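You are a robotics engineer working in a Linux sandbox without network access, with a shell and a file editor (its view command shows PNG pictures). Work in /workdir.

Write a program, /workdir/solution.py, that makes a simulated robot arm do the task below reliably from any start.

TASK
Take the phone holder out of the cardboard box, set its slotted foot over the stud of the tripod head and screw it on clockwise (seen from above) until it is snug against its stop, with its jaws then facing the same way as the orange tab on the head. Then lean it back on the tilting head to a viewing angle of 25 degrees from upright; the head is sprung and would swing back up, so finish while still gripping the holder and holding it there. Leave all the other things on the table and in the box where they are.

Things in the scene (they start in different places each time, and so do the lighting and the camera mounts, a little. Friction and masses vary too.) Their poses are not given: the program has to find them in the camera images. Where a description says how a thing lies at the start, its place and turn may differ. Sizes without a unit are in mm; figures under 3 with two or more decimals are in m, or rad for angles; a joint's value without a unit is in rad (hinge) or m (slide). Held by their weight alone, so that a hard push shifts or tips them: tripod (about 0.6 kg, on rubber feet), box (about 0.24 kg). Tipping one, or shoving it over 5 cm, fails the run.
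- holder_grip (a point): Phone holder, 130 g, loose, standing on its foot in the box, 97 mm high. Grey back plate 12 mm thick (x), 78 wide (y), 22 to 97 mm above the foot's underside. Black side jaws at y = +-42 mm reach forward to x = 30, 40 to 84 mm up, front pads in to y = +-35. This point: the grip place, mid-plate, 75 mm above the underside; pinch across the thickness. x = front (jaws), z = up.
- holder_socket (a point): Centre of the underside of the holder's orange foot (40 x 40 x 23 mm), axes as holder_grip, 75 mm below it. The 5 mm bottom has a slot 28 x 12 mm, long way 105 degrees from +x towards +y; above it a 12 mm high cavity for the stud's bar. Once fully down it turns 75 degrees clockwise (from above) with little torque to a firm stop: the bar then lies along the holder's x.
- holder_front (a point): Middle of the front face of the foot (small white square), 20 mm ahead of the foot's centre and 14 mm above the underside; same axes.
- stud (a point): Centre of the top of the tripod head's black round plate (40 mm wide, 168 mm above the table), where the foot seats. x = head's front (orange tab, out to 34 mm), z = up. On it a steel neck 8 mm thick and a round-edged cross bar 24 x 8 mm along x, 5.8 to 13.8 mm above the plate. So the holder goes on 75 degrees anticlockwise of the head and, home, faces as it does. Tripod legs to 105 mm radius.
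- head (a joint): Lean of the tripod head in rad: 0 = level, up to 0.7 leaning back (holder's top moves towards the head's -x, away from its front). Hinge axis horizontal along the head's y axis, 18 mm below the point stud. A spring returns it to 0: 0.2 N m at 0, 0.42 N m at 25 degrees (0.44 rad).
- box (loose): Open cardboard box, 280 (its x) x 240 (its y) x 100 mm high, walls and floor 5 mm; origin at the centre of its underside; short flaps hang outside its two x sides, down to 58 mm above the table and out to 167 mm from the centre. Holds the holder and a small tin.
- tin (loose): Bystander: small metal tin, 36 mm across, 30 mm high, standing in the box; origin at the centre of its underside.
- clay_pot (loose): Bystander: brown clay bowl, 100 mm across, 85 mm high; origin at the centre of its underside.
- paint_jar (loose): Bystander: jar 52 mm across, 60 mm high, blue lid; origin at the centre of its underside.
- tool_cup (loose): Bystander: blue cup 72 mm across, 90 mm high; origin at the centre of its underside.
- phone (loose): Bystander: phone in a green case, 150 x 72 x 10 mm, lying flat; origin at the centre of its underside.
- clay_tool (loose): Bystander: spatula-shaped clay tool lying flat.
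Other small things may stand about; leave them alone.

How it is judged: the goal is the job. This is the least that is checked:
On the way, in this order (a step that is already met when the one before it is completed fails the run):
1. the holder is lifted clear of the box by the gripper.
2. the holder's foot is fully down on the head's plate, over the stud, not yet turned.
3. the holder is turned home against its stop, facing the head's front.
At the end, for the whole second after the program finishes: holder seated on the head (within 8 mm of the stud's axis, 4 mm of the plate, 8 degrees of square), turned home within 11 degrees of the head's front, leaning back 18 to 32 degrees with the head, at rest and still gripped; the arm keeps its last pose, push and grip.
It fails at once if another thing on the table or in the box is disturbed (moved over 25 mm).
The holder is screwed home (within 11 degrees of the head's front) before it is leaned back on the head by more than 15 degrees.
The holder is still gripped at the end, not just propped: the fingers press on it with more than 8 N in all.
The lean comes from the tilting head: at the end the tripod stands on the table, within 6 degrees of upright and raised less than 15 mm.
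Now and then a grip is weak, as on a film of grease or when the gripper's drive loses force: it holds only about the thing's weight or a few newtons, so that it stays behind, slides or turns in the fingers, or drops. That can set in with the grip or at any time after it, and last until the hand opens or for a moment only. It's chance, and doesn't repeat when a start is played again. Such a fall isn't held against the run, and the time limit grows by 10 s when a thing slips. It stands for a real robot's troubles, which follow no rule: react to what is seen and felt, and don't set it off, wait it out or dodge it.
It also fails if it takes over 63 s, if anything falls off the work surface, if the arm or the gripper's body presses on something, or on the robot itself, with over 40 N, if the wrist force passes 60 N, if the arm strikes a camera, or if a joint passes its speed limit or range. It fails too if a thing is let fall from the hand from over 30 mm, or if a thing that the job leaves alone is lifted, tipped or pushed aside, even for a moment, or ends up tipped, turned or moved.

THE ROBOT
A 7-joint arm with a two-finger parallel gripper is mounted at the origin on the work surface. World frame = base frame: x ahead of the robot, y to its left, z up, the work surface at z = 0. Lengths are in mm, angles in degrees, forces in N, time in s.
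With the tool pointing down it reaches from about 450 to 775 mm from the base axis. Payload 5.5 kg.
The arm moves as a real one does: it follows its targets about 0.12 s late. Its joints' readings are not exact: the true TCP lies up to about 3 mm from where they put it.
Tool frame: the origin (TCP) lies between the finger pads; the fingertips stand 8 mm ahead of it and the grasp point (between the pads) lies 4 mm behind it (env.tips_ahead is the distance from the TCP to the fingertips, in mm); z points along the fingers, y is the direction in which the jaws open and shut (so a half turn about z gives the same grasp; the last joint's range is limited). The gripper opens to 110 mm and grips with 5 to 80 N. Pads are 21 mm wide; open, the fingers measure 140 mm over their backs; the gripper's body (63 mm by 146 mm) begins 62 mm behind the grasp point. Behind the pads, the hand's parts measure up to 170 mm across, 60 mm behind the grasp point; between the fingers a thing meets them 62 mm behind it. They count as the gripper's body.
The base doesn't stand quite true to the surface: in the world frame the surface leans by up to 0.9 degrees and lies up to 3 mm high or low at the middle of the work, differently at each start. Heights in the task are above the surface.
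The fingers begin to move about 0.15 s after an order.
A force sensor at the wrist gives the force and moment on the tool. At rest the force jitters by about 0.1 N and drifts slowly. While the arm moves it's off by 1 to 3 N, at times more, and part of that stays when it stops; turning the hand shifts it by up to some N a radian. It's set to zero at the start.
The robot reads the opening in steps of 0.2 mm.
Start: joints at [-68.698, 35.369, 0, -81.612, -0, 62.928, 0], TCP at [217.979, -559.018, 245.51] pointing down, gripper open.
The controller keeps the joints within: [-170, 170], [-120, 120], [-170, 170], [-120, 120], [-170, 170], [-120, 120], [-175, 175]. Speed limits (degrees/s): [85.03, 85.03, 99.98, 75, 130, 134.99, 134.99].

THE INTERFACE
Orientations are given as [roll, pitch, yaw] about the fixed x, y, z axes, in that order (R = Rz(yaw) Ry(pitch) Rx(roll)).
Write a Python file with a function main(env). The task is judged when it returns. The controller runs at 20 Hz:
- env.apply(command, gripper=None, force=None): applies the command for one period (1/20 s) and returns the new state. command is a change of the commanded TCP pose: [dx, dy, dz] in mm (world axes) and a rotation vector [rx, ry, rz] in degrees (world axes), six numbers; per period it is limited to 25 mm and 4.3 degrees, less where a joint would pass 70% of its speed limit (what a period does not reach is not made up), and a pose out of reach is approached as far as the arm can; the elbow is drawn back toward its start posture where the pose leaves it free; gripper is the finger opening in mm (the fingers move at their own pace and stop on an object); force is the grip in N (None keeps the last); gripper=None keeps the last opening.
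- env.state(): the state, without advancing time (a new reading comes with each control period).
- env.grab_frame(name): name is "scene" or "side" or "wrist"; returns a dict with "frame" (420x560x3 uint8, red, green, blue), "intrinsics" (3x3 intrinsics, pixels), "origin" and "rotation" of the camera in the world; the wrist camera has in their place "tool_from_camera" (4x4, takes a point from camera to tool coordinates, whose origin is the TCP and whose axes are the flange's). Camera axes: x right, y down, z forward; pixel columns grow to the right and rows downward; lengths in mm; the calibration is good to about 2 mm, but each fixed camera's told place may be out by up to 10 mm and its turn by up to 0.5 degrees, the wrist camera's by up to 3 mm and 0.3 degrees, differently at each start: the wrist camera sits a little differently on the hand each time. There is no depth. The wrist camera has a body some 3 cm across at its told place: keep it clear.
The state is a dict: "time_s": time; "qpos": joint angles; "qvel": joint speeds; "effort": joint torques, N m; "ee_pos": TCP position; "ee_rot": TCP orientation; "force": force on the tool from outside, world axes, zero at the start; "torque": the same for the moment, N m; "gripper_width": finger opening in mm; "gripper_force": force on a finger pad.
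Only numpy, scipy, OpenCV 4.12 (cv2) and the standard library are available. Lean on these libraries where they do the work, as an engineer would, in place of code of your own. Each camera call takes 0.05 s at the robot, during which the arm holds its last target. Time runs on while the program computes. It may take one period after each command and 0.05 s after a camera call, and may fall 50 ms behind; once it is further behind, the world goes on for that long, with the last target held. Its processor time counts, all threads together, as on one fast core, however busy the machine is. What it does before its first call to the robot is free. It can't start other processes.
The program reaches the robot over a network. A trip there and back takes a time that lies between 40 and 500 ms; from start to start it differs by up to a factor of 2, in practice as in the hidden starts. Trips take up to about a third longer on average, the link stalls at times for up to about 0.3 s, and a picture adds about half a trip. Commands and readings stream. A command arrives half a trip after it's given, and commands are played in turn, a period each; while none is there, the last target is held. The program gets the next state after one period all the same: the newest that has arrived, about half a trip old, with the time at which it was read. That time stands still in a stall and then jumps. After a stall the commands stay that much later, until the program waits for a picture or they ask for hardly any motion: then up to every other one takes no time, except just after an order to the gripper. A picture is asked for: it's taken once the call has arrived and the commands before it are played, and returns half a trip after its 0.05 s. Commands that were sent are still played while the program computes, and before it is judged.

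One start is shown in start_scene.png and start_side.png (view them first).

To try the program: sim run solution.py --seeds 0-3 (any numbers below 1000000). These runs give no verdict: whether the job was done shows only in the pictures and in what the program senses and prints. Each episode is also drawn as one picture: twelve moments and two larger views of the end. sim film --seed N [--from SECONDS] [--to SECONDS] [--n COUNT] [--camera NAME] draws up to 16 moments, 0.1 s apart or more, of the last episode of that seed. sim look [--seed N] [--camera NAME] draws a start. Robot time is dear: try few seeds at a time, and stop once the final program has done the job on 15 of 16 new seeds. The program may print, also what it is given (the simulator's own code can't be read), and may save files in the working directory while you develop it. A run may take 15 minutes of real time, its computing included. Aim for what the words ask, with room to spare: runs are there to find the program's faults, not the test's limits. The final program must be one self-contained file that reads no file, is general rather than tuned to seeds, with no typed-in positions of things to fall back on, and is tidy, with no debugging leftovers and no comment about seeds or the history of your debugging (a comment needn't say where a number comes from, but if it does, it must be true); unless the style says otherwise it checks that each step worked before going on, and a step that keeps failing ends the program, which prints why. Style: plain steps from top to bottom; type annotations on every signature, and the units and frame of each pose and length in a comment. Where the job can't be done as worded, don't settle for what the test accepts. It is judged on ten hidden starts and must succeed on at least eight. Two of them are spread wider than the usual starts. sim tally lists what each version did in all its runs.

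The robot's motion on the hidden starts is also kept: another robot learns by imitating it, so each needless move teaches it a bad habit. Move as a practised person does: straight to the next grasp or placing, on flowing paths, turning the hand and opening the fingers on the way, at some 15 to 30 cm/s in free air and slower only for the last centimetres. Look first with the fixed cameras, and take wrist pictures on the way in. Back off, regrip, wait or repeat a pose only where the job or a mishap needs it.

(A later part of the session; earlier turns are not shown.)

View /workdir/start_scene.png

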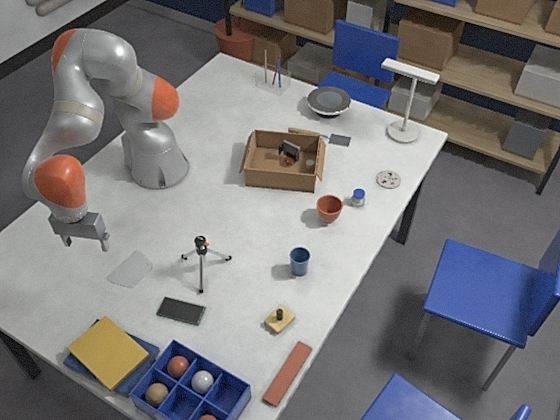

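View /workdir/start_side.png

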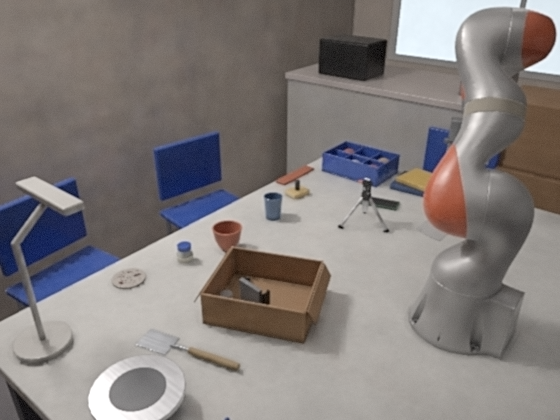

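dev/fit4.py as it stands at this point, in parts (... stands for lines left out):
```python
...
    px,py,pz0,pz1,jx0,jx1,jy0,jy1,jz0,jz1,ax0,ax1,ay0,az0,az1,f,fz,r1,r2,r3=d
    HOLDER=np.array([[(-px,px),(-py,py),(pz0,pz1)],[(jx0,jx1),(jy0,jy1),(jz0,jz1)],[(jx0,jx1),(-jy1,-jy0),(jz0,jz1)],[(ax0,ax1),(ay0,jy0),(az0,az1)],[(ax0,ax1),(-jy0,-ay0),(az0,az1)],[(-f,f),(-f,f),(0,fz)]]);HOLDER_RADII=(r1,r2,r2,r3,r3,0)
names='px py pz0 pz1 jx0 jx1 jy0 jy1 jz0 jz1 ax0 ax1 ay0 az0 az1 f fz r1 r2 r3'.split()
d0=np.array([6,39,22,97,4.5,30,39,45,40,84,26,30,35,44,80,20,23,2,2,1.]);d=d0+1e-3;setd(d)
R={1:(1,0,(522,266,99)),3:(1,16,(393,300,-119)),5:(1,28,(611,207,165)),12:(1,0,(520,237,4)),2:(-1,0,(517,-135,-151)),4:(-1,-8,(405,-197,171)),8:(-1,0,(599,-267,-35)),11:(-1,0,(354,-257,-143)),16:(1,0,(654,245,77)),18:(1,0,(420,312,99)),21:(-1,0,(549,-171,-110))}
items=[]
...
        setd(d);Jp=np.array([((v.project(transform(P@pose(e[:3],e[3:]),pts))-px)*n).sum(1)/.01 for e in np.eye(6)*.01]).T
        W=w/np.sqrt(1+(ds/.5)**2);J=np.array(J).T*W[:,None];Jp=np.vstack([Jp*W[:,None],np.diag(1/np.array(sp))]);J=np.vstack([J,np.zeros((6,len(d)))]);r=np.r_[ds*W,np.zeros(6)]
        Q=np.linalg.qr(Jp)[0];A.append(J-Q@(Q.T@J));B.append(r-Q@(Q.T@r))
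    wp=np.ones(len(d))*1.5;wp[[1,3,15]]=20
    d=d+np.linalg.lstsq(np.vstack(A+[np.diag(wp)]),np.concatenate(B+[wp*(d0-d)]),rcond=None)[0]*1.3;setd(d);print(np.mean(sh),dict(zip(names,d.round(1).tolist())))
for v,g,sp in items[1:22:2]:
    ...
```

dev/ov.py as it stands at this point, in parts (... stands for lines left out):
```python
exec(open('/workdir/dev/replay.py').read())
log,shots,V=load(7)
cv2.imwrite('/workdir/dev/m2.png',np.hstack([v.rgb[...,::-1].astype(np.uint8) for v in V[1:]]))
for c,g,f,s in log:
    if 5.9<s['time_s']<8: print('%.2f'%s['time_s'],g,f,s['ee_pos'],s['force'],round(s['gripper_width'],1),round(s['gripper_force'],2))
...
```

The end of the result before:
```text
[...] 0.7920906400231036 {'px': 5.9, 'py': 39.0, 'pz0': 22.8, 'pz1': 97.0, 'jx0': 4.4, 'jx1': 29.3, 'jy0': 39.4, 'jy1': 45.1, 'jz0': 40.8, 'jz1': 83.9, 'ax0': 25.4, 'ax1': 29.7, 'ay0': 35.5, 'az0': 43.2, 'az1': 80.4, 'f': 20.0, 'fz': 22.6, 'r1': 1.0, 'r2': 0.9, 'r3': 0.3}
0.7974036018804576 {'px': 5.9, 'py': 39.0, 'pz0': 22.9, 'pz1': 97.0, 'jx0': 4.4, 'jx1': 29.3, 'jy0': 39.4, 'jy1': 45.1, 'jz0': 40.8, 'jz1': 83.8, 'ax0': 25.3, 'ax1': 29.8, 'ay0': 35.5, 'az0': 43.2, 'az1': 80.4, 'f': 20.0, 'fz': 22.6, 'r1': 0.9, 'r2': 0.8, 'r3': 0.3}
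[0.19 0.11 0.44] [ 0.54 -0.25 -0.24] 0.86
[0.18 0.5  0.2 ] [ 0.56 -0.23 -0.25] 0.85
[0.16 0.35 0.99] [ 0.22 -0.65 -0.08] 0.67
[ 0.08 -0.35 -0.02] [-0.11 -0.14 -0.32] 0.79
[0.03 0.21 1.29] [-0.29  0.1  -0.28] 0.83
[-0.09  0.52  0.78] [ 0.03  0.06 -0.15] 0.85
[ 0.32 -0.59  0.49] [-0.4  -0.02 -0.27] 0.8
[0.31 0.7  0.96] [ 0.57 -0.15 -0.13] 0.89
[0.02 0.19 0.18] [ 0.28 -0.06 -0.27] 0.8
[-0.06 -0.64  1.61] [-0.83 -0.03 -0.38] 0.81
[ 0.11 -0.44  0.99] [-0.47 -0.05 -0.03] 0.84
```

```bash
cd /workdir; sed 's/20,23,2,2,1.\]/20,23,0,0,0.]/; s/wp\[\[1,3,15\]\]=20/wp[[1,3,15]]=10;wp[-3:]=1000/; s/range(5)/range(7)/' dev/fit4.py > dev/fit5.py; OMP_NUM_THREADS=1 python3 dev/fit5.py | tail -12
```

```text
0.7918905888960308 {'px': 5.9, 'py': 38.9, 'pz0': 23.2, 'pz1': 97.0, 'jx0': 4.4, 'jx1': 29.3, 'jy0': 39.7, 'jy1': 45.2, 'jz0': 41.2, 'jz1': 84.0, 'ax0': 25.4, 'ax1': 29.9, 'ay0': 35.9, 'az0': 43.2, 'az1': 80.1, 'f': 20.1, 'fz': 22.8, 'r1': 0.0, 'r2': 0.0, 'r3': 0.0}
[ 0.22  0.62 -1.1 ] [ 0.47 -0.12 -0.17] 0.84
[ 0.19  1.41 -1.44] [ 0.46 -0.1  -0.12] 0.85
[0.18 0.49 0.62] [-0.6  -0.37 -0.3 ] 0.78
[ 0.15  0.23 -1.75] [-0.18 -0.01 -0.32] 0.8
[-0.03 -0.25 -0.08] [-0.21  0.1  -0.19] 0.79
[-0.13 -0.06 -0.26] [-0.04  0.01 -0.08] 0.81
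[ 0.27 -0.88 -0.34] [-0.32 -0.04 -0.04] 0.78
[ 0.28  0.36 -0.1 ] [ 0.64 -0.17 -0.02] 0.83
[ 0.04  0.68 -1.29] [ 0.17  0.08 -0.26] 0.84
[-0.   -0.06  0.24] [-0.9   0.01 -0.14] 0.81
[ 0.01 -0.82 -0.08] [-0.43 -0.05 -0.01] 0.83
```

```bash
cd /workdir; python3 - <<'E'
s=open('dev/p1_base.py').read()
a=s.index('HOLDER = ');b=s.index('GRIP_HEIGHT =')
s=s[:a]+'''HOLDER = np.array([[(-5.9, 5.9), (-39, 39), (22.8, 97)],
                   [(4.4, 29.3), (39.4, 45.1), (40.8, 84)], [(4.4, 29.3), (-45.1, -39.4), (40.8, 84)],
                   [(25.4, 29.8), (35.5, 39.4), (43.2, 80.4)], [(25.4, 29.8), (-39.4, -35.5), (43.2, 80.4)],
                   [(-20, 20), (-20, 20), (0, 22.7)]])
HOLDER_RADII = (1, 0.9, 0.9, 0.3, 0.3, 0)  # mm, by which the edges are rounded
'''+s[b:]
open('dev/p1_base.py','w').write(s)
E
cat > dev/hook_drop.py <<'E'

_st={'d':None,'done':False}
def _hook(r,c,g,f):
    if _st['done']: return c,g,f
    if g==0 and _st['d'] is None:
        _st['d']=0; _st['at']=np.random.default_rng(int(abs(r.shots[0][1]['origin'][0])*1000)).uniform(70,520)
    if _st['d'] is not None:
        _st['d']+=np.linalg.norm(c[:3])
        if _st['d']>_st['at']:
            _st['n']=_st.get('n',0)+1
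            if _st['n']==1: print('  DROP at',round(_st['at'])); g=20
            if _st['n']==5: g=0; _st['done']=True
    return c,g,f
E
cat > dev/p4_droplook.py <<'E'

def main(env):
    views = [fixed_view(env, name) for name in ("scene", "side")]
    arm = Arm(env)
    job = Job(find_holder_roughly(views), find_head_roughly(views))
    try:
        pick(arm, job); carry(arm, job); seat(arm,job)
    except Lost:
        p=arm.measured(); print('lost',p[:3,3],arm.target[:3,3],arm.state['time_s'])
        row=polar(p,-arm.state['qpos'][6]); row[2:5]=(280,0,0); row[0]=max(row[0],420)
        arm.move([(from_polar(row[None])[0],200)],110); arm.wait(.4); arm.look(); env.grab_frame('scene')
E
dev/go.sh 30-37 dev/p1_base.py dev/p2_arm.py dev/p3_steps.py dev/p4_droplook.py dev/hook_drop.py | grep -E "seed|DROP|lost|Error"|grep -v drawn; python3 - <<'E'
import pickle,cv2,numpy as np
ims=[]
for s in range(30,38):
    log,shots=pickle.load(open(f'/workdir/dev/runs/{s}.pkl','rb'));ims.append([f for n,f,_,_ in shots if n=='wrist'][-1]['frame'][...,::-1])
cv2.imwrite('/workdir/dev/m2.png',np.vstack([np.hstack(ims[:4]),np.hstack(ims[4:])]))
E
mkdir -p dev/drops; cp dev/runs/3[0-7].pkl dev/drops
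```

View /workdir/dev/m2.png

```text
seed 30: ran (10.12 s, 0.72 s of it while the program computed)
      DROP at 348
    lost [454.66 194.16 284.  ] [446.78 219.75 284.  ] 7.2917
seed 31: ran (12.36 s, 0.72 s of it while the program computed)
      DROP at 372
    lost [ 496.51 -248.26  283.99] [ 465.92 -299.38  284.  ] 8.8917
seed 32: ran (12.18 s, 0.71 s of it while the program computed)
      DROP at 119
    lost [580.67  95.05 257.67] [588.83   3.37 280.95] 8.7167
seed 33: ran (12.12 s, 0.75 s of it while the program computed)
      DROP at 260
    lost [416.4   -2.13 284.01] [399.22 -42.43 284.  ] 9.0833
seed 34: ran (11.39 s, 0.78 s of it while the program computed)
      DROP at 363
    lost [537.35  84.47 284.02] [497.34 158.47 284.  ] 7.9583
seed 35: ran (11.49 s, 0.78 s of it while the program computed)
      DROP at 261
    lost [ 519.73 -115.29  283.27] [ 511.29 -148.75  284.  ] 8.5417
seed 36: ran (10.57 s, 0.75 s of it while the program computed)
      DROP at 323
    lost [480.47  20.29 282.88] [447.85  91.91 284.  ] 7.225
seed 37: ran (11.36 s, 0.68 s of it while the program computed)
      DROP at 251
    lost [ 448.2  -105.74  284.18] [ 444.91 -110.99  284.15] 8.3
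```

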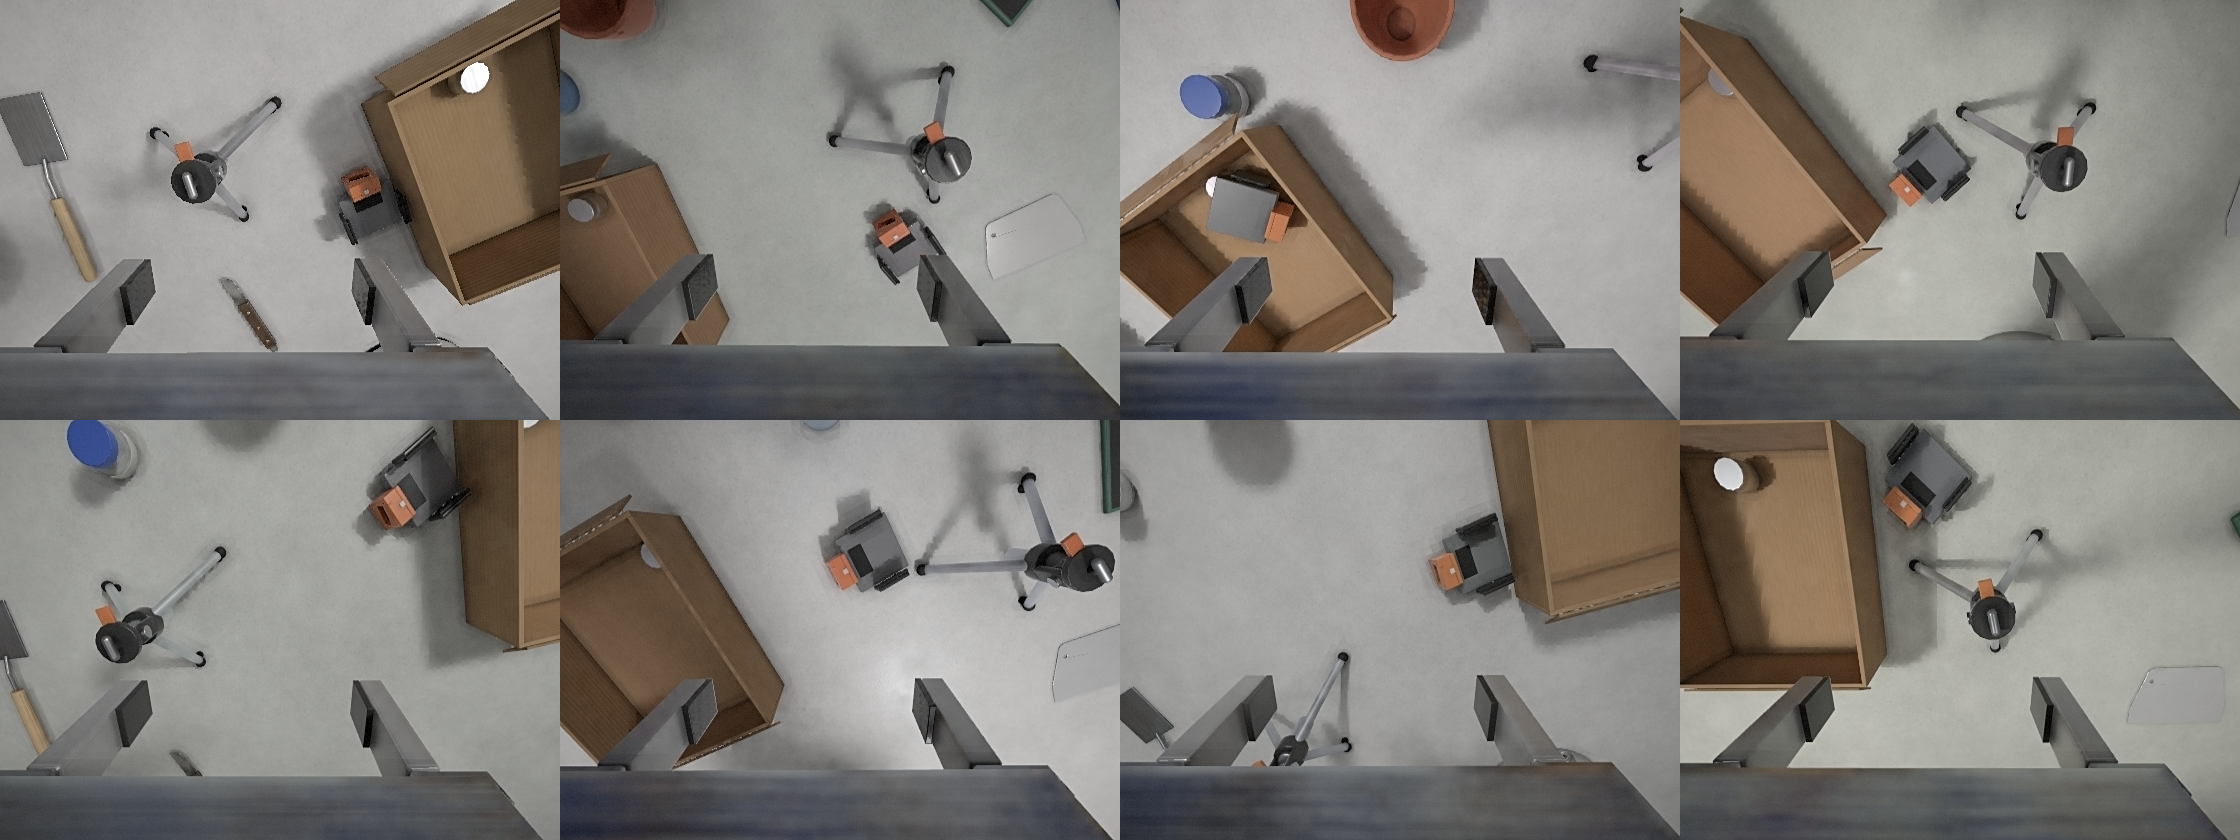

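```bash
cd /workdir; python3 - <<'E'
s=open('dev/p1_base.py').read()
def rep(a,b):
    global s
    assert s.count(a)==1,(a,s.count(a)); s=s.replace(a,b)
rep('''BOX_FLOOR = 5.0       # mm above the table
''','''# Box frame: origin at the centre of its underside.
BOX_WALLS = np.array([[(-140, 140), span, (0, 100)] for span in ((-120, -115), (115, 120))]
                     + [[span, (-115, 115), (0, 100)] for span in ((-140, -135), (135, 140))])
BOX_FLAPS = np.array([[span, (-118, 118), (58, 100)] for span in ((-167, -140), (140, 167))])
BOX_FLOOR = 5.0       # mm above the table
''')
rep('''def hidden(''','''def within(points: Array, boxes: Array, margin: float) -> bool:
    """Whether any point lies in a box grown by the margin; all in one frame, mm."""
    points = points[:, None]
    return bool(((points > boxes[:, :, 0] - margin) & (points < boxes[:, :, 1] + margin)).all(2).any())


def hidden(''')
rep('''def find_holder_roughly(views: list[View]) -> Pose:
    """The pose of the holder standing in the box."""''','''def find_holder_roughly(views: list[View]) -> tuple[Pose, Pose]:
    """The poses of the holder and of the box that it stands in."""''')
rep('''    return pose(np.mean([transform(box, places[i, j]) for box in boxes], 0), (0, 0, HEADINGS[turn]))
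''','''    box = np.mean(boxes, 0)
    return pose(transform(box, places[i, j]), (0, 0, HEADINGS[turn])), box
''')
rep('''def finger_boxes(''','''def wall_edges(eye: Array) -> Edges:
    """Edges of the box's walls seen from an eye (mm, box frame)."""
    points, along = box_edges(BOX_WALLS, eye, [0] * 4, 8)
    rim = points[:, 2] > BOX_RIM - 1
    return points[rim], along[rim]


def finger_boxes(''')
a=s.index('def locate(')
s=s[:a]+'''def locate(view: View, model: Callable[[Array], Edges], rough: Pose, widen: bool = True) -> Optional[Pose]:
    """The pose of a part that stands upright near a rough pose, or None if it is not seen there."""
    for turns, span in [(np.arange(-18, 19, 6), 32), (HEADINGS, 60)][:1 + widen]:  # degrees, mm
        offsets = grid(*[np.arange(-span, span + 1, 2.0)] * 2).reshape(-1, 3)
        guess = search_edges(view, model, [rough @ pose(rpy=(0, 0, turn)) for turn in turns], offsets)
        part, share = fit_edges(view, model, guess, (10, 10, 4, 0.5, 0.5, 10))
        print('  locate', model.__name__, round(share, 2), part[:3, 3], rotation_vector(part), rough[:3, 3], rotation_vector(rough)[2].round())  #DBG
        if share > GOOD_FIT:
            return upright(part)
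    return None


def see_grasp(view: View, tool: Pose, expected: Pose) -> Optional[Pose]:
    """The TCP's pose in the holder frame as the picture shows it, or None if the holder is not seen."""
    spread = (0.5, 4, 4, 3, 0.4, 0.4)  # the pads leave the holder free only in the plane of its plate
    holder, share = fit_edges(view, holder_edges, tool @ inv(expected), spread, (3, 2, 1.5))
    print('  grasp', round(share, 2), (expected @ inv(tool) @ holder)[:3, 3], rotation_vector(expected @ inv(tool) @ holder))  #DBG
    if share < 0.7:
        swings = [tool @ pose(rpy=(0, angle, 0)) @ inv(expected) for angle in range(-36, 37, 3)]
        slides = corners([np.arange(-32, 33, 1.5), (0,), np.arange(-20, 33, 1.5)]) @ tool[:3, :3].T
        second = fit_edges(view, holder_edges, search_edges(view, holder_edges, swings, slides), spread)
        holder, share = max((holder, share), second, key=lambda fit: fit[1])
        print('  grasp2', round(share, 2), (expected @ inv(tool) @ holder)[:3, 3], rotation_vector(expected @ inv(tool) @ holder))  #DBG
    return inv(holder) @ tool if share > GOOD_FIT else None


def resting(rpy: Sequence[float], foot: Array) -> Pose:
    """The holder turned by rpy (degrees), on the table, with the middle of its foot over a point (mm)."""
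    turned = pose(rpy=rpy)
    lowest = transform(turned, np.vstack([corners(box) for box in HOLDER]))[:, 2].min()
    return shifted(turned, (*(foot - transform(turned, HOLDER[-1].mean(1)))[:2], -lowest))


def see_fallen_holder(view: View, near: Array) -> Optional[Pose]:
    """The holder's pose, however it lies: sought about the orange patches nearest to a point (mm)."""
    orange = colour_excess(cv2.GaussianBlur(view.rgb, (0, 0), 1.5), 1) > 0.165
    _, _, stats, centres = cv2.connectedComponentsWithStats(
        cv2.morphologyEx(orange.astype(np.uint8), cv2.MORPH_OPEN, disc(5)))
    feet = [view.on_plane(centre, 28) for centre, area in zip(centres, stats[:, cv2.CC_STAT_AREA]) if 80 < area < 3000]
    offsets = grid(*[np.arange(-21, 22, 3.0)] * 2).reshape(-1, 3)
    for foot in sorted(feet, key=lambda foot: np.linalg.norm((foot - near)[:2]))[:3]:
        fits = []
        for roll, pitch in RESTING_TILTS:
            guess = search_edges(view, holder_edges, [resting((roll, pitch, yaw), foot) for yaw in HEADINGS], offsets)
            fits.append(fit_edges(view, holder_edges, guess, (5, 5, 5, 4, 4, 4), (5, 4, 3, 2, 1.5)))
        print('  fallen', foot, np.array([f[1] for f in fits]))  #DBG
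        holder, share = max(fits, key=lambda fit: fit[1])
        if share > GOOD_FIT:
            return holder
    return None
'''
rep('''GRIP_HEIGHT =''','''RESTING_TILTS = ((0, 0), (0, -100.7), (0, 83), (90, 0), (-90, 0))  # roll, pitch: on foot, back, front, sides
GRIP_HEIGHT =''')
rep('''TRIES = 3 ''','''GOOD_FIT = 0.58       # least share of a model's edges that must be found in a picture
TRIES = 3 ''')
rep("SNUG_ANGLE = -3.0     # degrees from the head's front: the holder pressed against its stop\n","")
open('dev/p1_base.py','w').write(s)

s=open('dev/p2_arm.py').read()
a=s.index('        self.grip = 0.0');b=s.index('        self.free_force')
s=s[:a]+'''        self.grip = 0.0                # N, the grip ordered when the fingers were last closed
        self.width = THICKNESS         # mm, of what they were closed on
'''+s[b:]
a=s.index('    def close(');b=s.index('    def push(')
s=s[:a]+'''    def close(self, force: float, width: float = THICKNESS) -> bool:
        """Close the fingers with a force (N). True as soon as they hold something this wide (mm) firmly."""
        self.grip, self.width = force, width
        self.send(self.target, 0, force)
        for _ in range(round(1.2 / PERIOD)):
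            self.send(self.target)
            if self.holds():
                return True
        return False

    def holds(self) -> bool:
        """Whether the fingers are firmly shut on the holder."""
        return (abs(self.state["gripper_width"] - self.width) < 1.5
                and self.state["gripper_force"] > 0.6 * self.grip)

    def empty(self) -> bool:
        """Whether the fingers have shut on nothing."""
        return self.state["gripper_width"] < self.width / 2

    def carry(self, legs: Sequence[tuple[Pose, float]]) -> None:
        """Move the holder through legs of (TCP pose, speed in mm/s), gripping harder if the grip fades."""
        path, tightened = self.path(legs), False
        for index, tool in enumerate(path):
            if self.empty():
                lost = Lost(self.measured()[:3, 3])
                self.brake(path[index:])
                raise lost
            tighten = not tightened and not self.holds()
            self.send(tool, force=FIRM_GRIP if tighten else None)
            tightened |= tighten
        if tightened:
            self.send(self.target, force=self.grip)

    def touch_down(self, tool: Pose, stages: Sequence[tuple[float, float]]) -> Optional[float]:
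        """Lower the holder through stages of (height in mm above a TCP pose, speed in mm/s).

        Returns the height (mm) at which it met firm resistance, or None if it met none.
        """
        readings = []
        for step in self.path([(shifted(tool, (0, 0, height)), speed) for height, speed in stages], 0.35):
            self.send(step)
            if self.empty():
                raise Lost(self.measured()[:3, 3])
            height = self.measured()[2, 3] - tool[2, 3]
            if height > BAR_TOP + 3 or not readings:
                readings.append(self.state["force"][2])
                self.free_force = float(np.median(readings[-8:]))
            if self.push() > (10 if height > 7 else 4.5):
                return height
        return None

'''+s[b:]
rep('''        if differ(tool, self.target, 2.5, 1.0):
            self.target = tool  # the controller has cut some of the commands short
''','')
rep('''    def look(''','''    def settle(self) -> None:
        """Go on from where the arm really rests, in case the controller has cut commands short."""
        for _ in range(12):
            self.send(self.target)
            if np.abs(self.state["qvel"]).max() < 0.4:
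                self.target = self.measured()
                return

    def look(''')
rep('''    tilt: degrees by which the hand leans about the pinch axis, towards the holder's -y.
    """
    return pose((0, 0, GRIP_HEIGHT), (tilt, 0, 0))''','''    tilt: degrees by which the hand leans about the pinch axis, towards the holder's -y.
    Past 56 degrees it grips a little higher, so that the front finger clears the side jaw.
    """
    height = GRIP_HEIGHT + 0.7 * max(abs(tilt) - 56, 0)  # mm
    return pose((0, 0, height), (tilt, 0, 0))''')
rep('''def lean_overreach(head: Pose, grasp: Pose) -> float:
    """Overreach (degrees) in leaning the holder back with a grasp (TCP pose, holder frame)."""
    return overreach([on_head(head, 0, lean) @ grasp for lean in (0, LEAN_ANGLE)])''','''def lean_overreach(head: Pose, grasp: Pose, turn: float = -3.0) -> float:
    """Overreach (degrees) in leaning the holder back with a grasp (holder frame), at a turn (degrees)."""
    return overreach([on_head(head, turn, lean) @ grasp for lean in (0, LEAN_ANGLE)])''')
rep("(lean_overreach(head, grasp) > -0.3)","(lean_overreach(head, grasp) > 0)")
open('dev/p2_arm.py','w').write(s)
s=open('dev/p1_base.py').read()
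rep('''# ---------------------------------------------------------------- geometry''','''class Lost(Exception):
    """The holder is neither in the hand nor where it should be."""

    def __init__(self, place: Array, fallen: bool = False) -> None:
        self.place = place  # mm, where its grip place was last
        self.fallen = fallen or place[2] > BOX_RIM + GRIP_HEIGHT


# ---------------------------------------------------------------- geometry''')
open('dev/p1_base.py','w').write(s)
E
cat > dev/p3_steps.py <<'E'


# ---------------------------------------------------------------- the steps

@dataclass
class Job:
    """What is known so far."""
    scene: View             # the scene camera's picture of the start
    holder: Pose            # where the holder last stood or lay
    box: Pose
    head: Pose              # the tripod's head, level
    rough: bool = True      # whether these poses still carry the fixed cameras' errors
    side: int = 1           # of the grasp, see grasp_pose
    tilt: float = 0.0       # degrees, see grasp_pose
    grasp: Pose = field(default_factory=pose)  # the TCP's actual pose in the holder frame
    snug: float = 0.0       # degrees anticlockwise of the head's front, with the holder at its stop

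    def hinge(self) -> Array:
        """The middle of the head's hinge (mm, tool frame) while the holder is seated."""
        return transform(inv(self.grasp), (0, 0, -HINGE_DEPTH))

    def turn(self, tool: Pose) -> float:
        """Degrees by which the gripped holder is anticlockwise of the head's front at a TCP pose."""
        return heading((inv(self.head) @ tool @ inv(self.grasp))[:3, 0])

    def lean(self, tool: Pose) -> float:
        """Degrees by which the gripped holder leans from upright at a TCP pose."""
        return float(np.degrees(np.arccos(min((tool @ inv(self.grasp))[2, 2], 1))))


def pick(arm: Arm, job: Job) -> None:
    """Go to the standing holder, look at it on the way in, and pinch its plate."""
    for _ in range(TRIES):
        job.side, job.tilt = choose_grasp(arm, job.holder, job.head)
        job.grasp = grasp_pose(job.side, job.tilt)
        print('  plan', job.side, job.tilt, arm.state['time_s'])  #DBG
        hover = backed_off(pick_pose(job.holder, job.grasp), 85)
        legs = [(hover, 280)]
        if np.linalg.norm(hover[:2, 3] - arm.target[:2, 3]) > 150:
            legs.insert(0, (over_the_top(arm.target, hover, 0.75, STUD_HEIGHT + 55), 290))
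        arm.move(legs, OPENING)
        holder = locate(arm.look(), holder_edges, job.holder)
        arm.settle()
        if holder is None:
            raise Lost(job.holder[:3, 3], fallen=True)
        if job.rough:  # the fixed cameras are out by much the same everywhere
            error = np.clip(0.8 * (holder - job.holder)[:3, 3], -20, 20) * (1, 1, 0)  # mm
            job.head, job.box, job.rough = shifted(job.head, error), shifted(job.box, error), False
        job.holder, tool = holder, pick_pose(holder, job.grasp)
        if abs(wrap(heading(tool[:3, 1]) - heading(hover[:3, 1]))) > 40:
            continue
        arm.move([(backed_off(tool, 42), 220), (tool, 130)], blend=0.4)
        if arm.close(CARRY_GRIP):
            return
        print("The grip is not firm: opening the hand to grip anew.")
        arm.wait(0.5, OPENING)
        if arm.close(CARRY_GRIP):
            return
        arm.wait(0.3, OPENING)
    raise Failure("the fingers do not get a firm grip on the holder")


def bring_to_head(arm: Arm, job: Job) -> None:
    """Lift the holder clear of the box and carry it to the viewpoint by the stud."""
    viewpoint = choose_viewpoint(arm, job.head, job.grasp)
    clear = shifted(arm.target, (0, 0, BOX_RIM + 40 - job.holder[2, 3]))
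    arm.carry([(clear, 260), (over_the_top(clear, viewpoint, 0.5, viewpoint[2, 3]), 290), (viewpoint, 280)])


def aim(arm: Arm, job: Job) -> None:
    """Measure the holder in the hand and the head in one picture, so that their errors cancel."""
    for _ in range(TRIES):
        view = arm.look()
        if arm.empty():
            raise Lost(arm.measured()[:3, 3])
        grasp = see_grasp(view, arm.measured(), job.grasp)
        job.grasp = job.grasp if grasp is None else grasp
        view.cover.append((arm.measured() @ inv(job.grasp), HOLDER))
        head = locate(view, head_edges, job.head)
        job.head = job.head if head is None else head
        arm.settle()
        if grasp is not None and head is not None:
            return
        arm.carry([(shifted(choose_viewpoint(arm, job.head, job.grasp), (0, 0, 20)), 150)])
    raise Failure("the wrist camera does not show both the holder and the tripod's head")


def regrip(arm: Arm, job: Job, turn: float) -> None:
    """Let go of the holder as it stands on the head at a turn (degrees), and grip it anew."""
    job.grasp = grasp_pose(job.side, job.tilt)
    for _ in range(TRIES):
        arm.wait(0.25, 28, FIRM_GRIP)
        arm.move([(on_head(job.head, turn) @ job.grasp, 220)], blend=0.3)
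        if arm.close(FIRM_GRIP):
            return
    raise Failure("the fingers do not get a firm grip on the holder on the head")


def seat(arm: Arm, job: Job) -> None:
    """Set the foot fully down on the head's plate, its slot over the stud's bar."""
    stages = ((BAR_TOP + 12, 170), (BAR_TOP + 2, 60), (5, 28), (-4.5, 4.5))  # (height in mm, mm/s)
    for _ in range(TRIES):
        aim(arm, job)
        height = arm.touch_down(on_head(job.head, SCREW_ANGLE) @ job.grasp, stages)
        print('  contact', height, arm.state['time_s'], arm.state['force'])  #DBG
        if height is not None and height < BAR_TOP / 2:
            job.head = shifted(job.head, (0, 0, height))
            if not arm.holds() or differ(job.grasp, grasp_pose(job.side, job.tilt), 7, 6):
                print("The holder has slipped in the fingers: gripping it anew.")
                regrip(arm, job, SCREW_ANGLE)
            return
        if height is None:
            print("The holder slides in the fingers: gripping it anew.")
            regrip(arm, job, SCREW_ANGLE)
            grasp = see_grasp(arm.look(), arm.measured(), job.grasp)
            if grasp is not None and not differ(grasp, job.grasp, BAR_TOP / 2, 5):
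                return
            job.grasp = job.grasp if grasp is None else grasp
            arm.close(CARRY_GRIP)
        print("The foot is not down on the plate: lifting it for another look.")
        arm.carry([(shifted(arm.target, (0, 0, 30)), 80), (choose_viewpoint(arm, job.head, job.grasp), 150)])
    raise Failure("the foot does not go down over the stud")


def press_on(arm: Arm, job: Job, tool: Pose) -> bool:
    """One period towards a TCP pose, pressing down. False if the grip fades or the hinge seems to move."""
    rise = arm.press(tool, job.hinge()) - (job.head[2, 3] - HINGE_DEPTH)  # mm
    job.rise = rise  #DBG
    return arm.holds() and -3 < rise < 6


def turn_to_stop(arm: Arm, job: Job) -> bool:
    """Turn the holder clockwise, slowly at the end. True if it comes snug against its stop."""
    legs = [(on_head(job.head, turn) @ job.grasp, 200) for turn in np.arange(2, job.turn(arm.target) - 3, 6)[::-1]]
    legs.append((on_head(job.head, -11) @ job.grasp, 24))
    twists, free = [], []  # N m: all readings, and those from before the stop
    for tool in arm.path(legs, 0.4):
        if not press_on(arm, job, tool):
            return False
        twists.append(arm.twist(job.head[:3, 3]))
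        if job.turn(arm.measured()) > 1.5 or len(free) < 3:
            free.append(twists[-1])
        elif np.mean(twists[-4:]) - np.median(free[-10:]) > SNUG_TWIST:
            job.snug = job.turn(arm.target)
            print('  stop', job.turn(arm.measured()), job.snug, job.rise, arm.state['time_s'])  #DBG
            return True
    return False


def screw_home(arm: Arm, job: Job) -> None:
    """Screw the seated holder on until it is snug."""
    arm.send(arm.target, force=FIRM_GRIP)
    for _ in range(TRIES):
        if turn_to_stop(arm, job):
            arm.grip = FIRM_GRIP
            return
        print("The stop was not felt with a firm grip: gripping anew.")
        regrip(arm, job, max(job.turn(arm.target), 8))
    raise Failure("the holder does not come up against its stop")


def lean_legs(job: Job, start: float, end: float) -> list[tuple[Pose, float]]:
    """Legs (TCP pose, mm/s) that swing the holder about the hinge between two leans (degrees)."""
    return [(on_head(job.head, job.snug, lean) @ job.grasp, 70) for lean in np.linspace(start, end, 9)[1:]]


def lean_back(arm: Arm, job: Job) -> None:
    """Lean the holder back on the head and keep it there."""
    if lean_overreach(job.head, job.grasp, job.snug) > 1.8:
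        job.tilt = min(sorted(np.arange(-76, 77, 2.0), key=abs),
                       key=lambda tilt: max(lean_overreach(job.head, grasp_pose(job.side, tilt), job.snug), 1.2))
        print(f"The elbow cannot bend enough for the lean: shifting the grip to a tilt of {job.tilt:.0f} degrees.")
        regrip(arm, job, job.snug)
    for _ in range(TRIES):
        path = arm.path(lean_legs(job, 0, LEAN_ANGLE))
        if all(press_on(arm, job, tool) for tool in [*path, *[path[-1]] * 4]):
            grasp = see_grasp(arm.look(), arm.measured(), job.grasp)
            print('  end', job.rise, arm.push(), arm.state['qpos'])  #DBG
            if arm.holds() and arm.push() > PUSH / 2 and (grasp is None or not differ(grasp, job.grasp, 10, 7)):
                return
        print("The grip gave way: setting the holder upright to grip it anew.")
        arm.move(lean_legs(job, job.lean(arm.target), 0))
        regrip(arm, job, job.snug)
    raise Failure("the holder does not stay in the fingers while it is leaned back")


# ---------------------------------------------------------------- after a fall

@dataclass
class Pinch:
    """A way to take hold of the holder."""
    grasp: Pose   # the TCP's pose in the holder frame
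    width: float  # mm, between the pads

    def opening(self) -> float:
        """Finger opening (mm) on the way in and out."""
        return self.width + 18


def pinches() -> list[Pinch]:
    """Pinches across the side jaws, the plate and the foot, from all round."""
    def across(centre: Sequence[float], angles: Sequence[float], width: float) -> list[Pinch]:
        return [Pinch(pose(np.multiply(centre, (1, 1, 1)), (0, angle, 0)) @ pose((0, 0, -GRASP_BEHIND_TCP), (180, 0, flip)), width)
                for angle in angles for flip in (0, 180)]

    return (across((17, 0, 68), (55, 66, 78, 90, 100, 115, 130, 145), 90) + across((9, 0, 68), (-50, -64, -78, -90, -110), 90)
            + [Pinch(grasp_pose(side, tilt), THICKNESS) for tilt in (45, -45, 56, -56, 76, -76) for side in (1, -1)]
            + across((12, 0, 10), (100, 115, 85, 130, 145), 40) + across((-10, 0, 10), (-90, -110, -130), 40))


def hand_points(arm: Arm, opening: float) -> Array:
    """Points (mm, tool frame) that fill fingers at an opening (mm), hand, wrist camera and wrist."""
    camera = arm.camera[:3, 3:] + (-18, 18)
    solids = [(box, 11) for box in (*finger_boxes(opening), camera)]
    solids += [(HAND_BODY[0], 16), (((-60, 60), (-60, 60), (-340, -150)), 30)]
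    return np.vstack([corners([np.linspace(*span, int(np.ptp(span) / step) + 2) for span in box])
                      for box, step in solids])


def collides(job: Job, points: Array) -> bool:
    """Whether points (mm) come too near to table, box or tripod."""
    points = points[points[:, 2] < STUD_HEIGHT + 35]
    about_head = transform(inv(job.head), points)
    spread = np.clip((120 - points[:, 2]) / 120, 0, 1)[:, None]  # of the legs, 1 at the table
    nearest = np.min([np.linalg.norm(about_head[:, :2] - spread * 100 * leg[:2], axis=1)
                      for leg in ring(np.array([60, 180, 300.0]))], 0)
    return bool((points[:, 2] < 3).any() or (nearest < np.where(points[:, 2] > 100, 40, 16)).any()
                or within(transform(inv(job.box), points), np.vstack([BOX_WALLS, BOX_FLAPS]), 6))


class Rescue:
    """Plans how to take the fallen holder and put it down somewhere better."""

    def __init__(self, arm: Arm, job: Job) -> None:
        self.arm, self.job = arm, job
        self.hands = {opening: hand_points(arm, opening) for opening in {p.opening() for p in pinches()}}
        self.places = grid(*(np.arange(*span, 5.0) for span in WORK_AREA))  # mm
        plan = cv2.GaussianBlur(sample(job.scene.rgb, job.scene.project(self.places)), (0, 0), 1)
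        contrast = cv2.morphologyEx(plan, cv2.MORPH_GRADIENT, disc(3)).max(2)
        bare = (contrast < 14) & (np.ptp(plan, axis=2) < 20) & (plan.min(2) > 90)
        self.room = 5 * distance_transform_edt(np.pad(bare, 1))[1:-1, 1:-1]  # mm to the nearest thing

    def free_spots(self) -> list[Array]:
        """Middles (mm) of stretches of bare table within easy reach, the nearest first."""
        reach = np.linalg.norm(self.places, axis=2)
        room = self.room * (reach > 470) * (reach < 700)
        spots = self.places[(room == maximum_filter(room, 21)) & (room > 65)]
        return sorted(spots, key=lambda spot: np.linalg.norm(spot - self.job.holder[:3, 3]))[:4]

    def over_things(self, points: Array) -> bool:
        """Whether any of the points (mm) is low down over something other than bare table."""
        low = points[points[:, 2] < BOX_RIM + 5]
        cells = np.round((low[:, :2] - self.places[0, 0, :2]) / 5).astype(int)
        return bool((self.room[tuple(np.clip(cells, 0, np.array(self.room.shape) - 1).T)] == 0).mean() > 0.02)

    def way_in(self, holder: Pose, pinch: Pinch) -> list[Pose]:
        """TCP poses from a safe height down to a pinch."""
        tool = holder @ pinch.grasp
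        back = backed_off(tool, 45)
        return [shifted(back, (0, 0, SAFE_HEIGHT - back[2, 3])), back, tool]

    def can_reach(self, holder: Pose, pinch: Pinch) -> bool:
        high, back, tool = self.way_in(holder, pinch)
        if tool[2, 2] > -0.15 or overreach([high, back, tool], 165) > 0:
            return False
        hand = self.hands[pinch.opening()]
        swept = [tool, backed_off(tool, 22), back] + [shifted(t, (0, 0, z)) for t in (tool, back) for z in (35, 70)]
        return not (within(transform(pinch.grasp, hand), HOLDER, 1)
                    or any(collides(self.job, transform(step, hand)) for step in swept))

    def can_swing(self, start: Pose, end: Pose) -> bool:
        first = polar(start, 0)
        return overreach(from_polar(np.linspace(first, polar(end, first[5]), 30)), 170) <= 0

    def choose(self) -> tuple[Pinch, Pose]:
        """A pinch and the holder's new pose: standing if possible, else lying where there is room."""
        holder, spots = self.job.holder, self.free_spots()
        usable = [pinch for pinch in pinches() if self.can_reach(holder, pinch)]
        print('  usable', [(p.width, round(np.degrees(np.arccos(-p.grasp[2, 2])))) for p in usable], np.array(spots)[:, :2].tolist())  #DBG
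        middle = transform(holder, (0, 0, 50)) * (1, 1, 0)
        for lying, spot, pinch in itertools.product((False, True), spots, usable):
            start = self.way_in(holder, pinch)[0]
            goals = [pose(spot, (0, 0, yaw)) @ (shifted(holder, -middle) if lying else np.eye(4)) for yaw in HEADINGS[::2]]
            for goal in sorted(goals, key=lambda goal: np.linalg.norm(rotation_vector(goal @ inv(holder)))):
                if (self.can_reach(goal, pinch) and self.can_swing(start, self.way_in(goal, pinch)[0])
                        and not self.over_things(transform(goal @ pinch.grasp, self.hands[pinch.opening()]))
                        and (not lying or any(p.grasp[2, 2] < -0.35 and self.can_reach(goal, p) for p in pinches()))):
                    return pinch, goal
        raise Failure("the fallen holder lies where the hand cannot take hold of it")


def find_fallen(arm: Arm, job: Job, place: Array) -> None:
    """Look down on a place (mm) and find the holder, and the box and tripod beside it."""
    row = polar(arm.target, -arm.state["qpos"][6])
    row[:5] = np.clip(np.hypot(*place[:2]), 430, 700), heading(place), SAFE_HEIGHT, 0, 0
    for twist in (row[5], row[5] - np.copysign(100, row[5])):
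        row[5] = twist
        arm.move([(from_polar(row[None])[0], 250)], 110)
        view = arm.look()
        holder = see_fallen_holder(view, place)
        arm.settle()
        if holder is not None:
            box, head = locate(view, wall_edges, job.box, False), locate(view, head_edges, job.head, False)
            job.holder, job.rough = holder, False
            job.box = job.box if box is None else box
            job.head = job.head if head is None else head
            return
    raise Failure("the fallen holder is nowhere to be seen")


def stand_up(arm: Arm, job: Job, place: Array) -> None:
    """Find the holder near where it fell (mm) and leave it standing on its foot."""
    for _ in range(TRIES):
        find_fallen(arm, job, place)
        if job.holder[2, 2] > 0.98:
            job.holder = upright(job.holder)
            return
        rescue = Rescue(arm, job)
        pinch, goal = rescue.choose()
        print('  rescue', pinch.width, np.degrees(np.arccos(-pinch.grasp[2, 2])), goal[:3, 3], goal[2, 2], arm.state['time_s'])  #DBG
        high, back, tool = rescue.way_in(job.holder, pinch)
        arm.move([(high, 280), (back, 220), (tool, 90)], pinch.opening(), 0.4)
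        place = tool[:3, 3]
        if arm.close(CARRY_GRIP, pinch.width):
            high, back, end = rescue.way_in(goal, pinch)
            lifted, above = (shifted(t, (0, 0, SAFE_HEIGHT - t[2, 3])) for t in (tool, end))
            arm.carry([(lifted, 220), (above, 250), (shifted(end, (0, 0, 50)), 220)])
            arm.touch_down(end, ((20, 80), (9, 30), (-9, 7)))
            place = goal[:3, 3]
        arm.wait(0.4, pinch.opening())
        arm.move([(back, 120), (high, 250)], blend=0.4)
        if goal[2, 2] > 0.98 and np.array_equal(place, goal[:3, 3]):
            job.holder = goal
            return
    raise Failure("the fallen holder could not be stood up")


# ---------------------------------------------------------------- the job

def put_on_head(arm: Arm, job: Job) -> None:
    """Take the holder and seat it on the head, starting again if it slips out of the hand."""
    lost = None
    for _ in range(TRIES + 1):
        try:
            if lost is not None and lost.fallen:
                stand_up(arm, job, lost.place)
            pick(arm, job)
            bring_to_head(arm, job)
            seat(arm, job)
            return
        except Lost as mishap:
            lost = mishap
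            print("The holder is not in the hand: looking for it.")
    raise Failure("the holder keeps slipping out of the hand")


def main(env: Any) -> None:
    try:
        views = [fixed_view(env, name) for name in ("scene", "side")]
        arm = Arm(env)
        job = Job(views[0], *find_holder_roughly(views), find_head_roughly(views))
        put_on_head(arm, job)
        screw_home(arm, job)
        lean_back(arm, job)
        lean = job.lean(arm.measured())
        if abs(lean - LEAN_ANGLE) > 3:
            raise Failure(f"the arm reaches a lean of only {lean:.0f} degrees")
        print(f"Done: the holder is screwed home and held leaning back by {lean:.0f} degrees.")
    except Failure as reason:
        print(f"Stopped: {reason}.")
E
sed -i 's/^from scipy.ndimage import convolve1d, /from scipy.ndimage import convolve1d, distance_transform_edt, /; s/^GOOD_FIT = /SNUG_TWIST = 0.06     # N m, against the stop\nSAFE_HEIGHT = 290.0   # mm, of the TCP: the hanging holder clears the tripod\nGOOD_FIT = /' dev/p1_base.py
cat > dev/td.py <<'E'
exec(open('/workdir/dev/replay.py').read().replace('dev/runs','dev/drops'))
import time
ims=[];occ=[]
for seed in range(30,38):
    log,shots,V=load(seed);v=V[-1]
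    class E:
        def grab_frame(s,n): return next(f for m,f,_,_ in shots if m==n)
        def state(s): return shots[2][2]
    views=[fixed_view(E(),n) for n in('scene','side')];arm=Arm(E());job=Job(views[0],*find_holder_roughly(views),find_head_roughly(views))
    print(seed);t0=time.process_time();H=see_fallen_holder(v,v.tool[:3,3]);t1=time.process_time()
    if H is None: ims.append(np.zeros((450,450,3),np.uint8));occ.append(np.zeros((280,488),np.uint8));continue
    ims.append(draw(v,H,holder_edges,65,450));job.holder=H
    b,h=locate(v,wall_edges,job.box,False),locate(v,head_edges,job.head,False);job.box=job.box if b is None else b;job.head=job.head if h is None else h
    t2=time.process_time();r=Rescue(arm,job);occ.append(cv2.resize(np.clip(r.room*2+60*(r.room>0),0,255).astype(np.uint8),None,fx=2,fy=2))
    try: p,g=r.choose();print('  ->',p.width,np.degrees(np.arccos(-p.grasp[2,2])),g[:3,3],g[2,2])
    except Failure as e: print('  ->',e)
    print('  H',H[:3,3],H[2,:3],'t %.2f %.2f'%(t1-t0,time.process_time()-t2))
cv2.imwrite('/workdir/dev/m2.png',np.vstack([np.hstack(ims[:4]),np.hstack(ims[4:])]));cv2.imwrite('/workdir/dev/m3.png',np.vstack([np.hstack(occ[:4]),np.hstack(occ[4:])]))
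E
OMP_NUM_THREADS=1 python3 dev/td.py
```

View /workdir/dev/m2.png

View /workdir/dev/m3.png

```text
30
  fallen [426.17  70.73  28.  ] [0.64 0.83 0.65 0.44 0.48]
  locate wall_edges 0.54 [428.46 -98.46  -0.9 ] [-0.4  -0.02 18.48] [ 441.71 -103.31    0.  ] 18.0
  locate head_edges 0.89 [492.29 248.69 165.84] [-0.36 -0.32  3.34] [502.5 245.  168. ] 0.0
  usable [] [[675.0, 45.0], [635.0, 285.0], [260.0, 415.0], [610.0, -335.0]]
  -> the fallen holder lies where the hand cannot take hold of it
  H [432.9   71.78  17.05] [ 0.98 -0.02 -0.21] t 0.99 0.02
31
  fallen [ 399.96 -281.28   28.  ] [0.45 0.84 0.61 0.39 0.29]
  locate wall_edges 0.91 [539.8  109.18   0.02] [  0.01  -0.1  -17.46] [528.74 110.65   0.  ] -19.0
  locate head_edges 0.8 [ 477.79 -359.18  166.01] [ 0.14 -0.05 -1.79] [ 475. -360.  168.] 0.0
  usable [(90, 115), (90, 115)] [[460.0, -140.0], [580.0, -160.0], [285.0, -475.0], [275.0, -470.0]]
  -> 90 115.0 [ 495.64 -106.52   21.02] -0.20863659889926206
  H [ 395.07 -279.98   21.02] [ 0.98  0.02 -0.21] t 1.02 0.06
32
  fallen [577.12 244.19  28.  ] [0.31 0.44 0.77 0.25 0.39]
  locate wall_edges 0.87 [517.39 292.59   2.26] [ 0.27 -0.31 16.47] [510.8  289.12   0.  ] 17.0
  locate head_edges 0.0 [ 580.  -262.5  168. ] [  0.   0. -28.] [ 580.  -262.5  168. ] -10.0
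  usable [] [[555.0, -25.0], [230.0, 535.0], [320.0, -345.0]]
  -> the fallen holder lies where the hand cannot take hold of it
  H [557.22 252.51  25.05] [-0.98  0.01  0.2 ] t 0.98 0.02
33
  fallen [ 423.68 -161.46   28.  ] [0.27 0.28 0.34 0.27 0.25]
34
  fallen [614.77 -75.82  28.  ] [0.61 0.77 0.59 0.42 0.3 ]
  locate wall_edges 0.59 [ 593.99 -298.85   -0.32] [ 0.01 -0.03  5.03] [ 584.   -307.62    0.  ] 6.0
  locate head_edges 0.87 [550.57 215.12 166.56] [-0.35 -0.04  6.04] [535. 215. 168.] 10.0
  usable [(40, 130), (40, 130), (40, 145), (40, 145)] [[470.0, 25.0], [365.0, 300.0], [275.0, -470.0], [280.0, -475.0]]
  -> 40 130.0 [494.43 -17.56  21.78] -0.1916179247710189
  H [614.66 -78.59  21.78] [ 0.98  0.   -0.19] t 1.08 0.09
35
  fallen [ 533.2  -147.88   28.  ] [0.42 0.88 0.56 0.56 0.45]
  locate wall_edges 0.61 [554.49 138.18   2.59] [-0.42 -0.13  1.46] [546.94 133.08   0.  ] 2.0
  locate head_edges 0.8 [ 477.54 -343.21  165.95] [ 0.42 -0.27 18.68] [ 475.  -337.5  168. ] 20.0
  usable [(90, 90), (90, 90), (90, 100), (90, 100), (90, 115), (90, 115), (90, 130), (90, 130), (90, 145), (90, 145), (40, 85), (40, 85), (40, 130), (40, 145)] [[540.0, -130.0], [475.0, -125.0], [470.0, -125.0], [465.0, -125.0]]
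  -> 90 89.99999999999999 [519.93 -85.15  22.26] -0.18540656805540057
  H [ 544.19 -133.47   22.26] [ 0.98  0.02 -0.19] t 1.14 0.16
36
37
```

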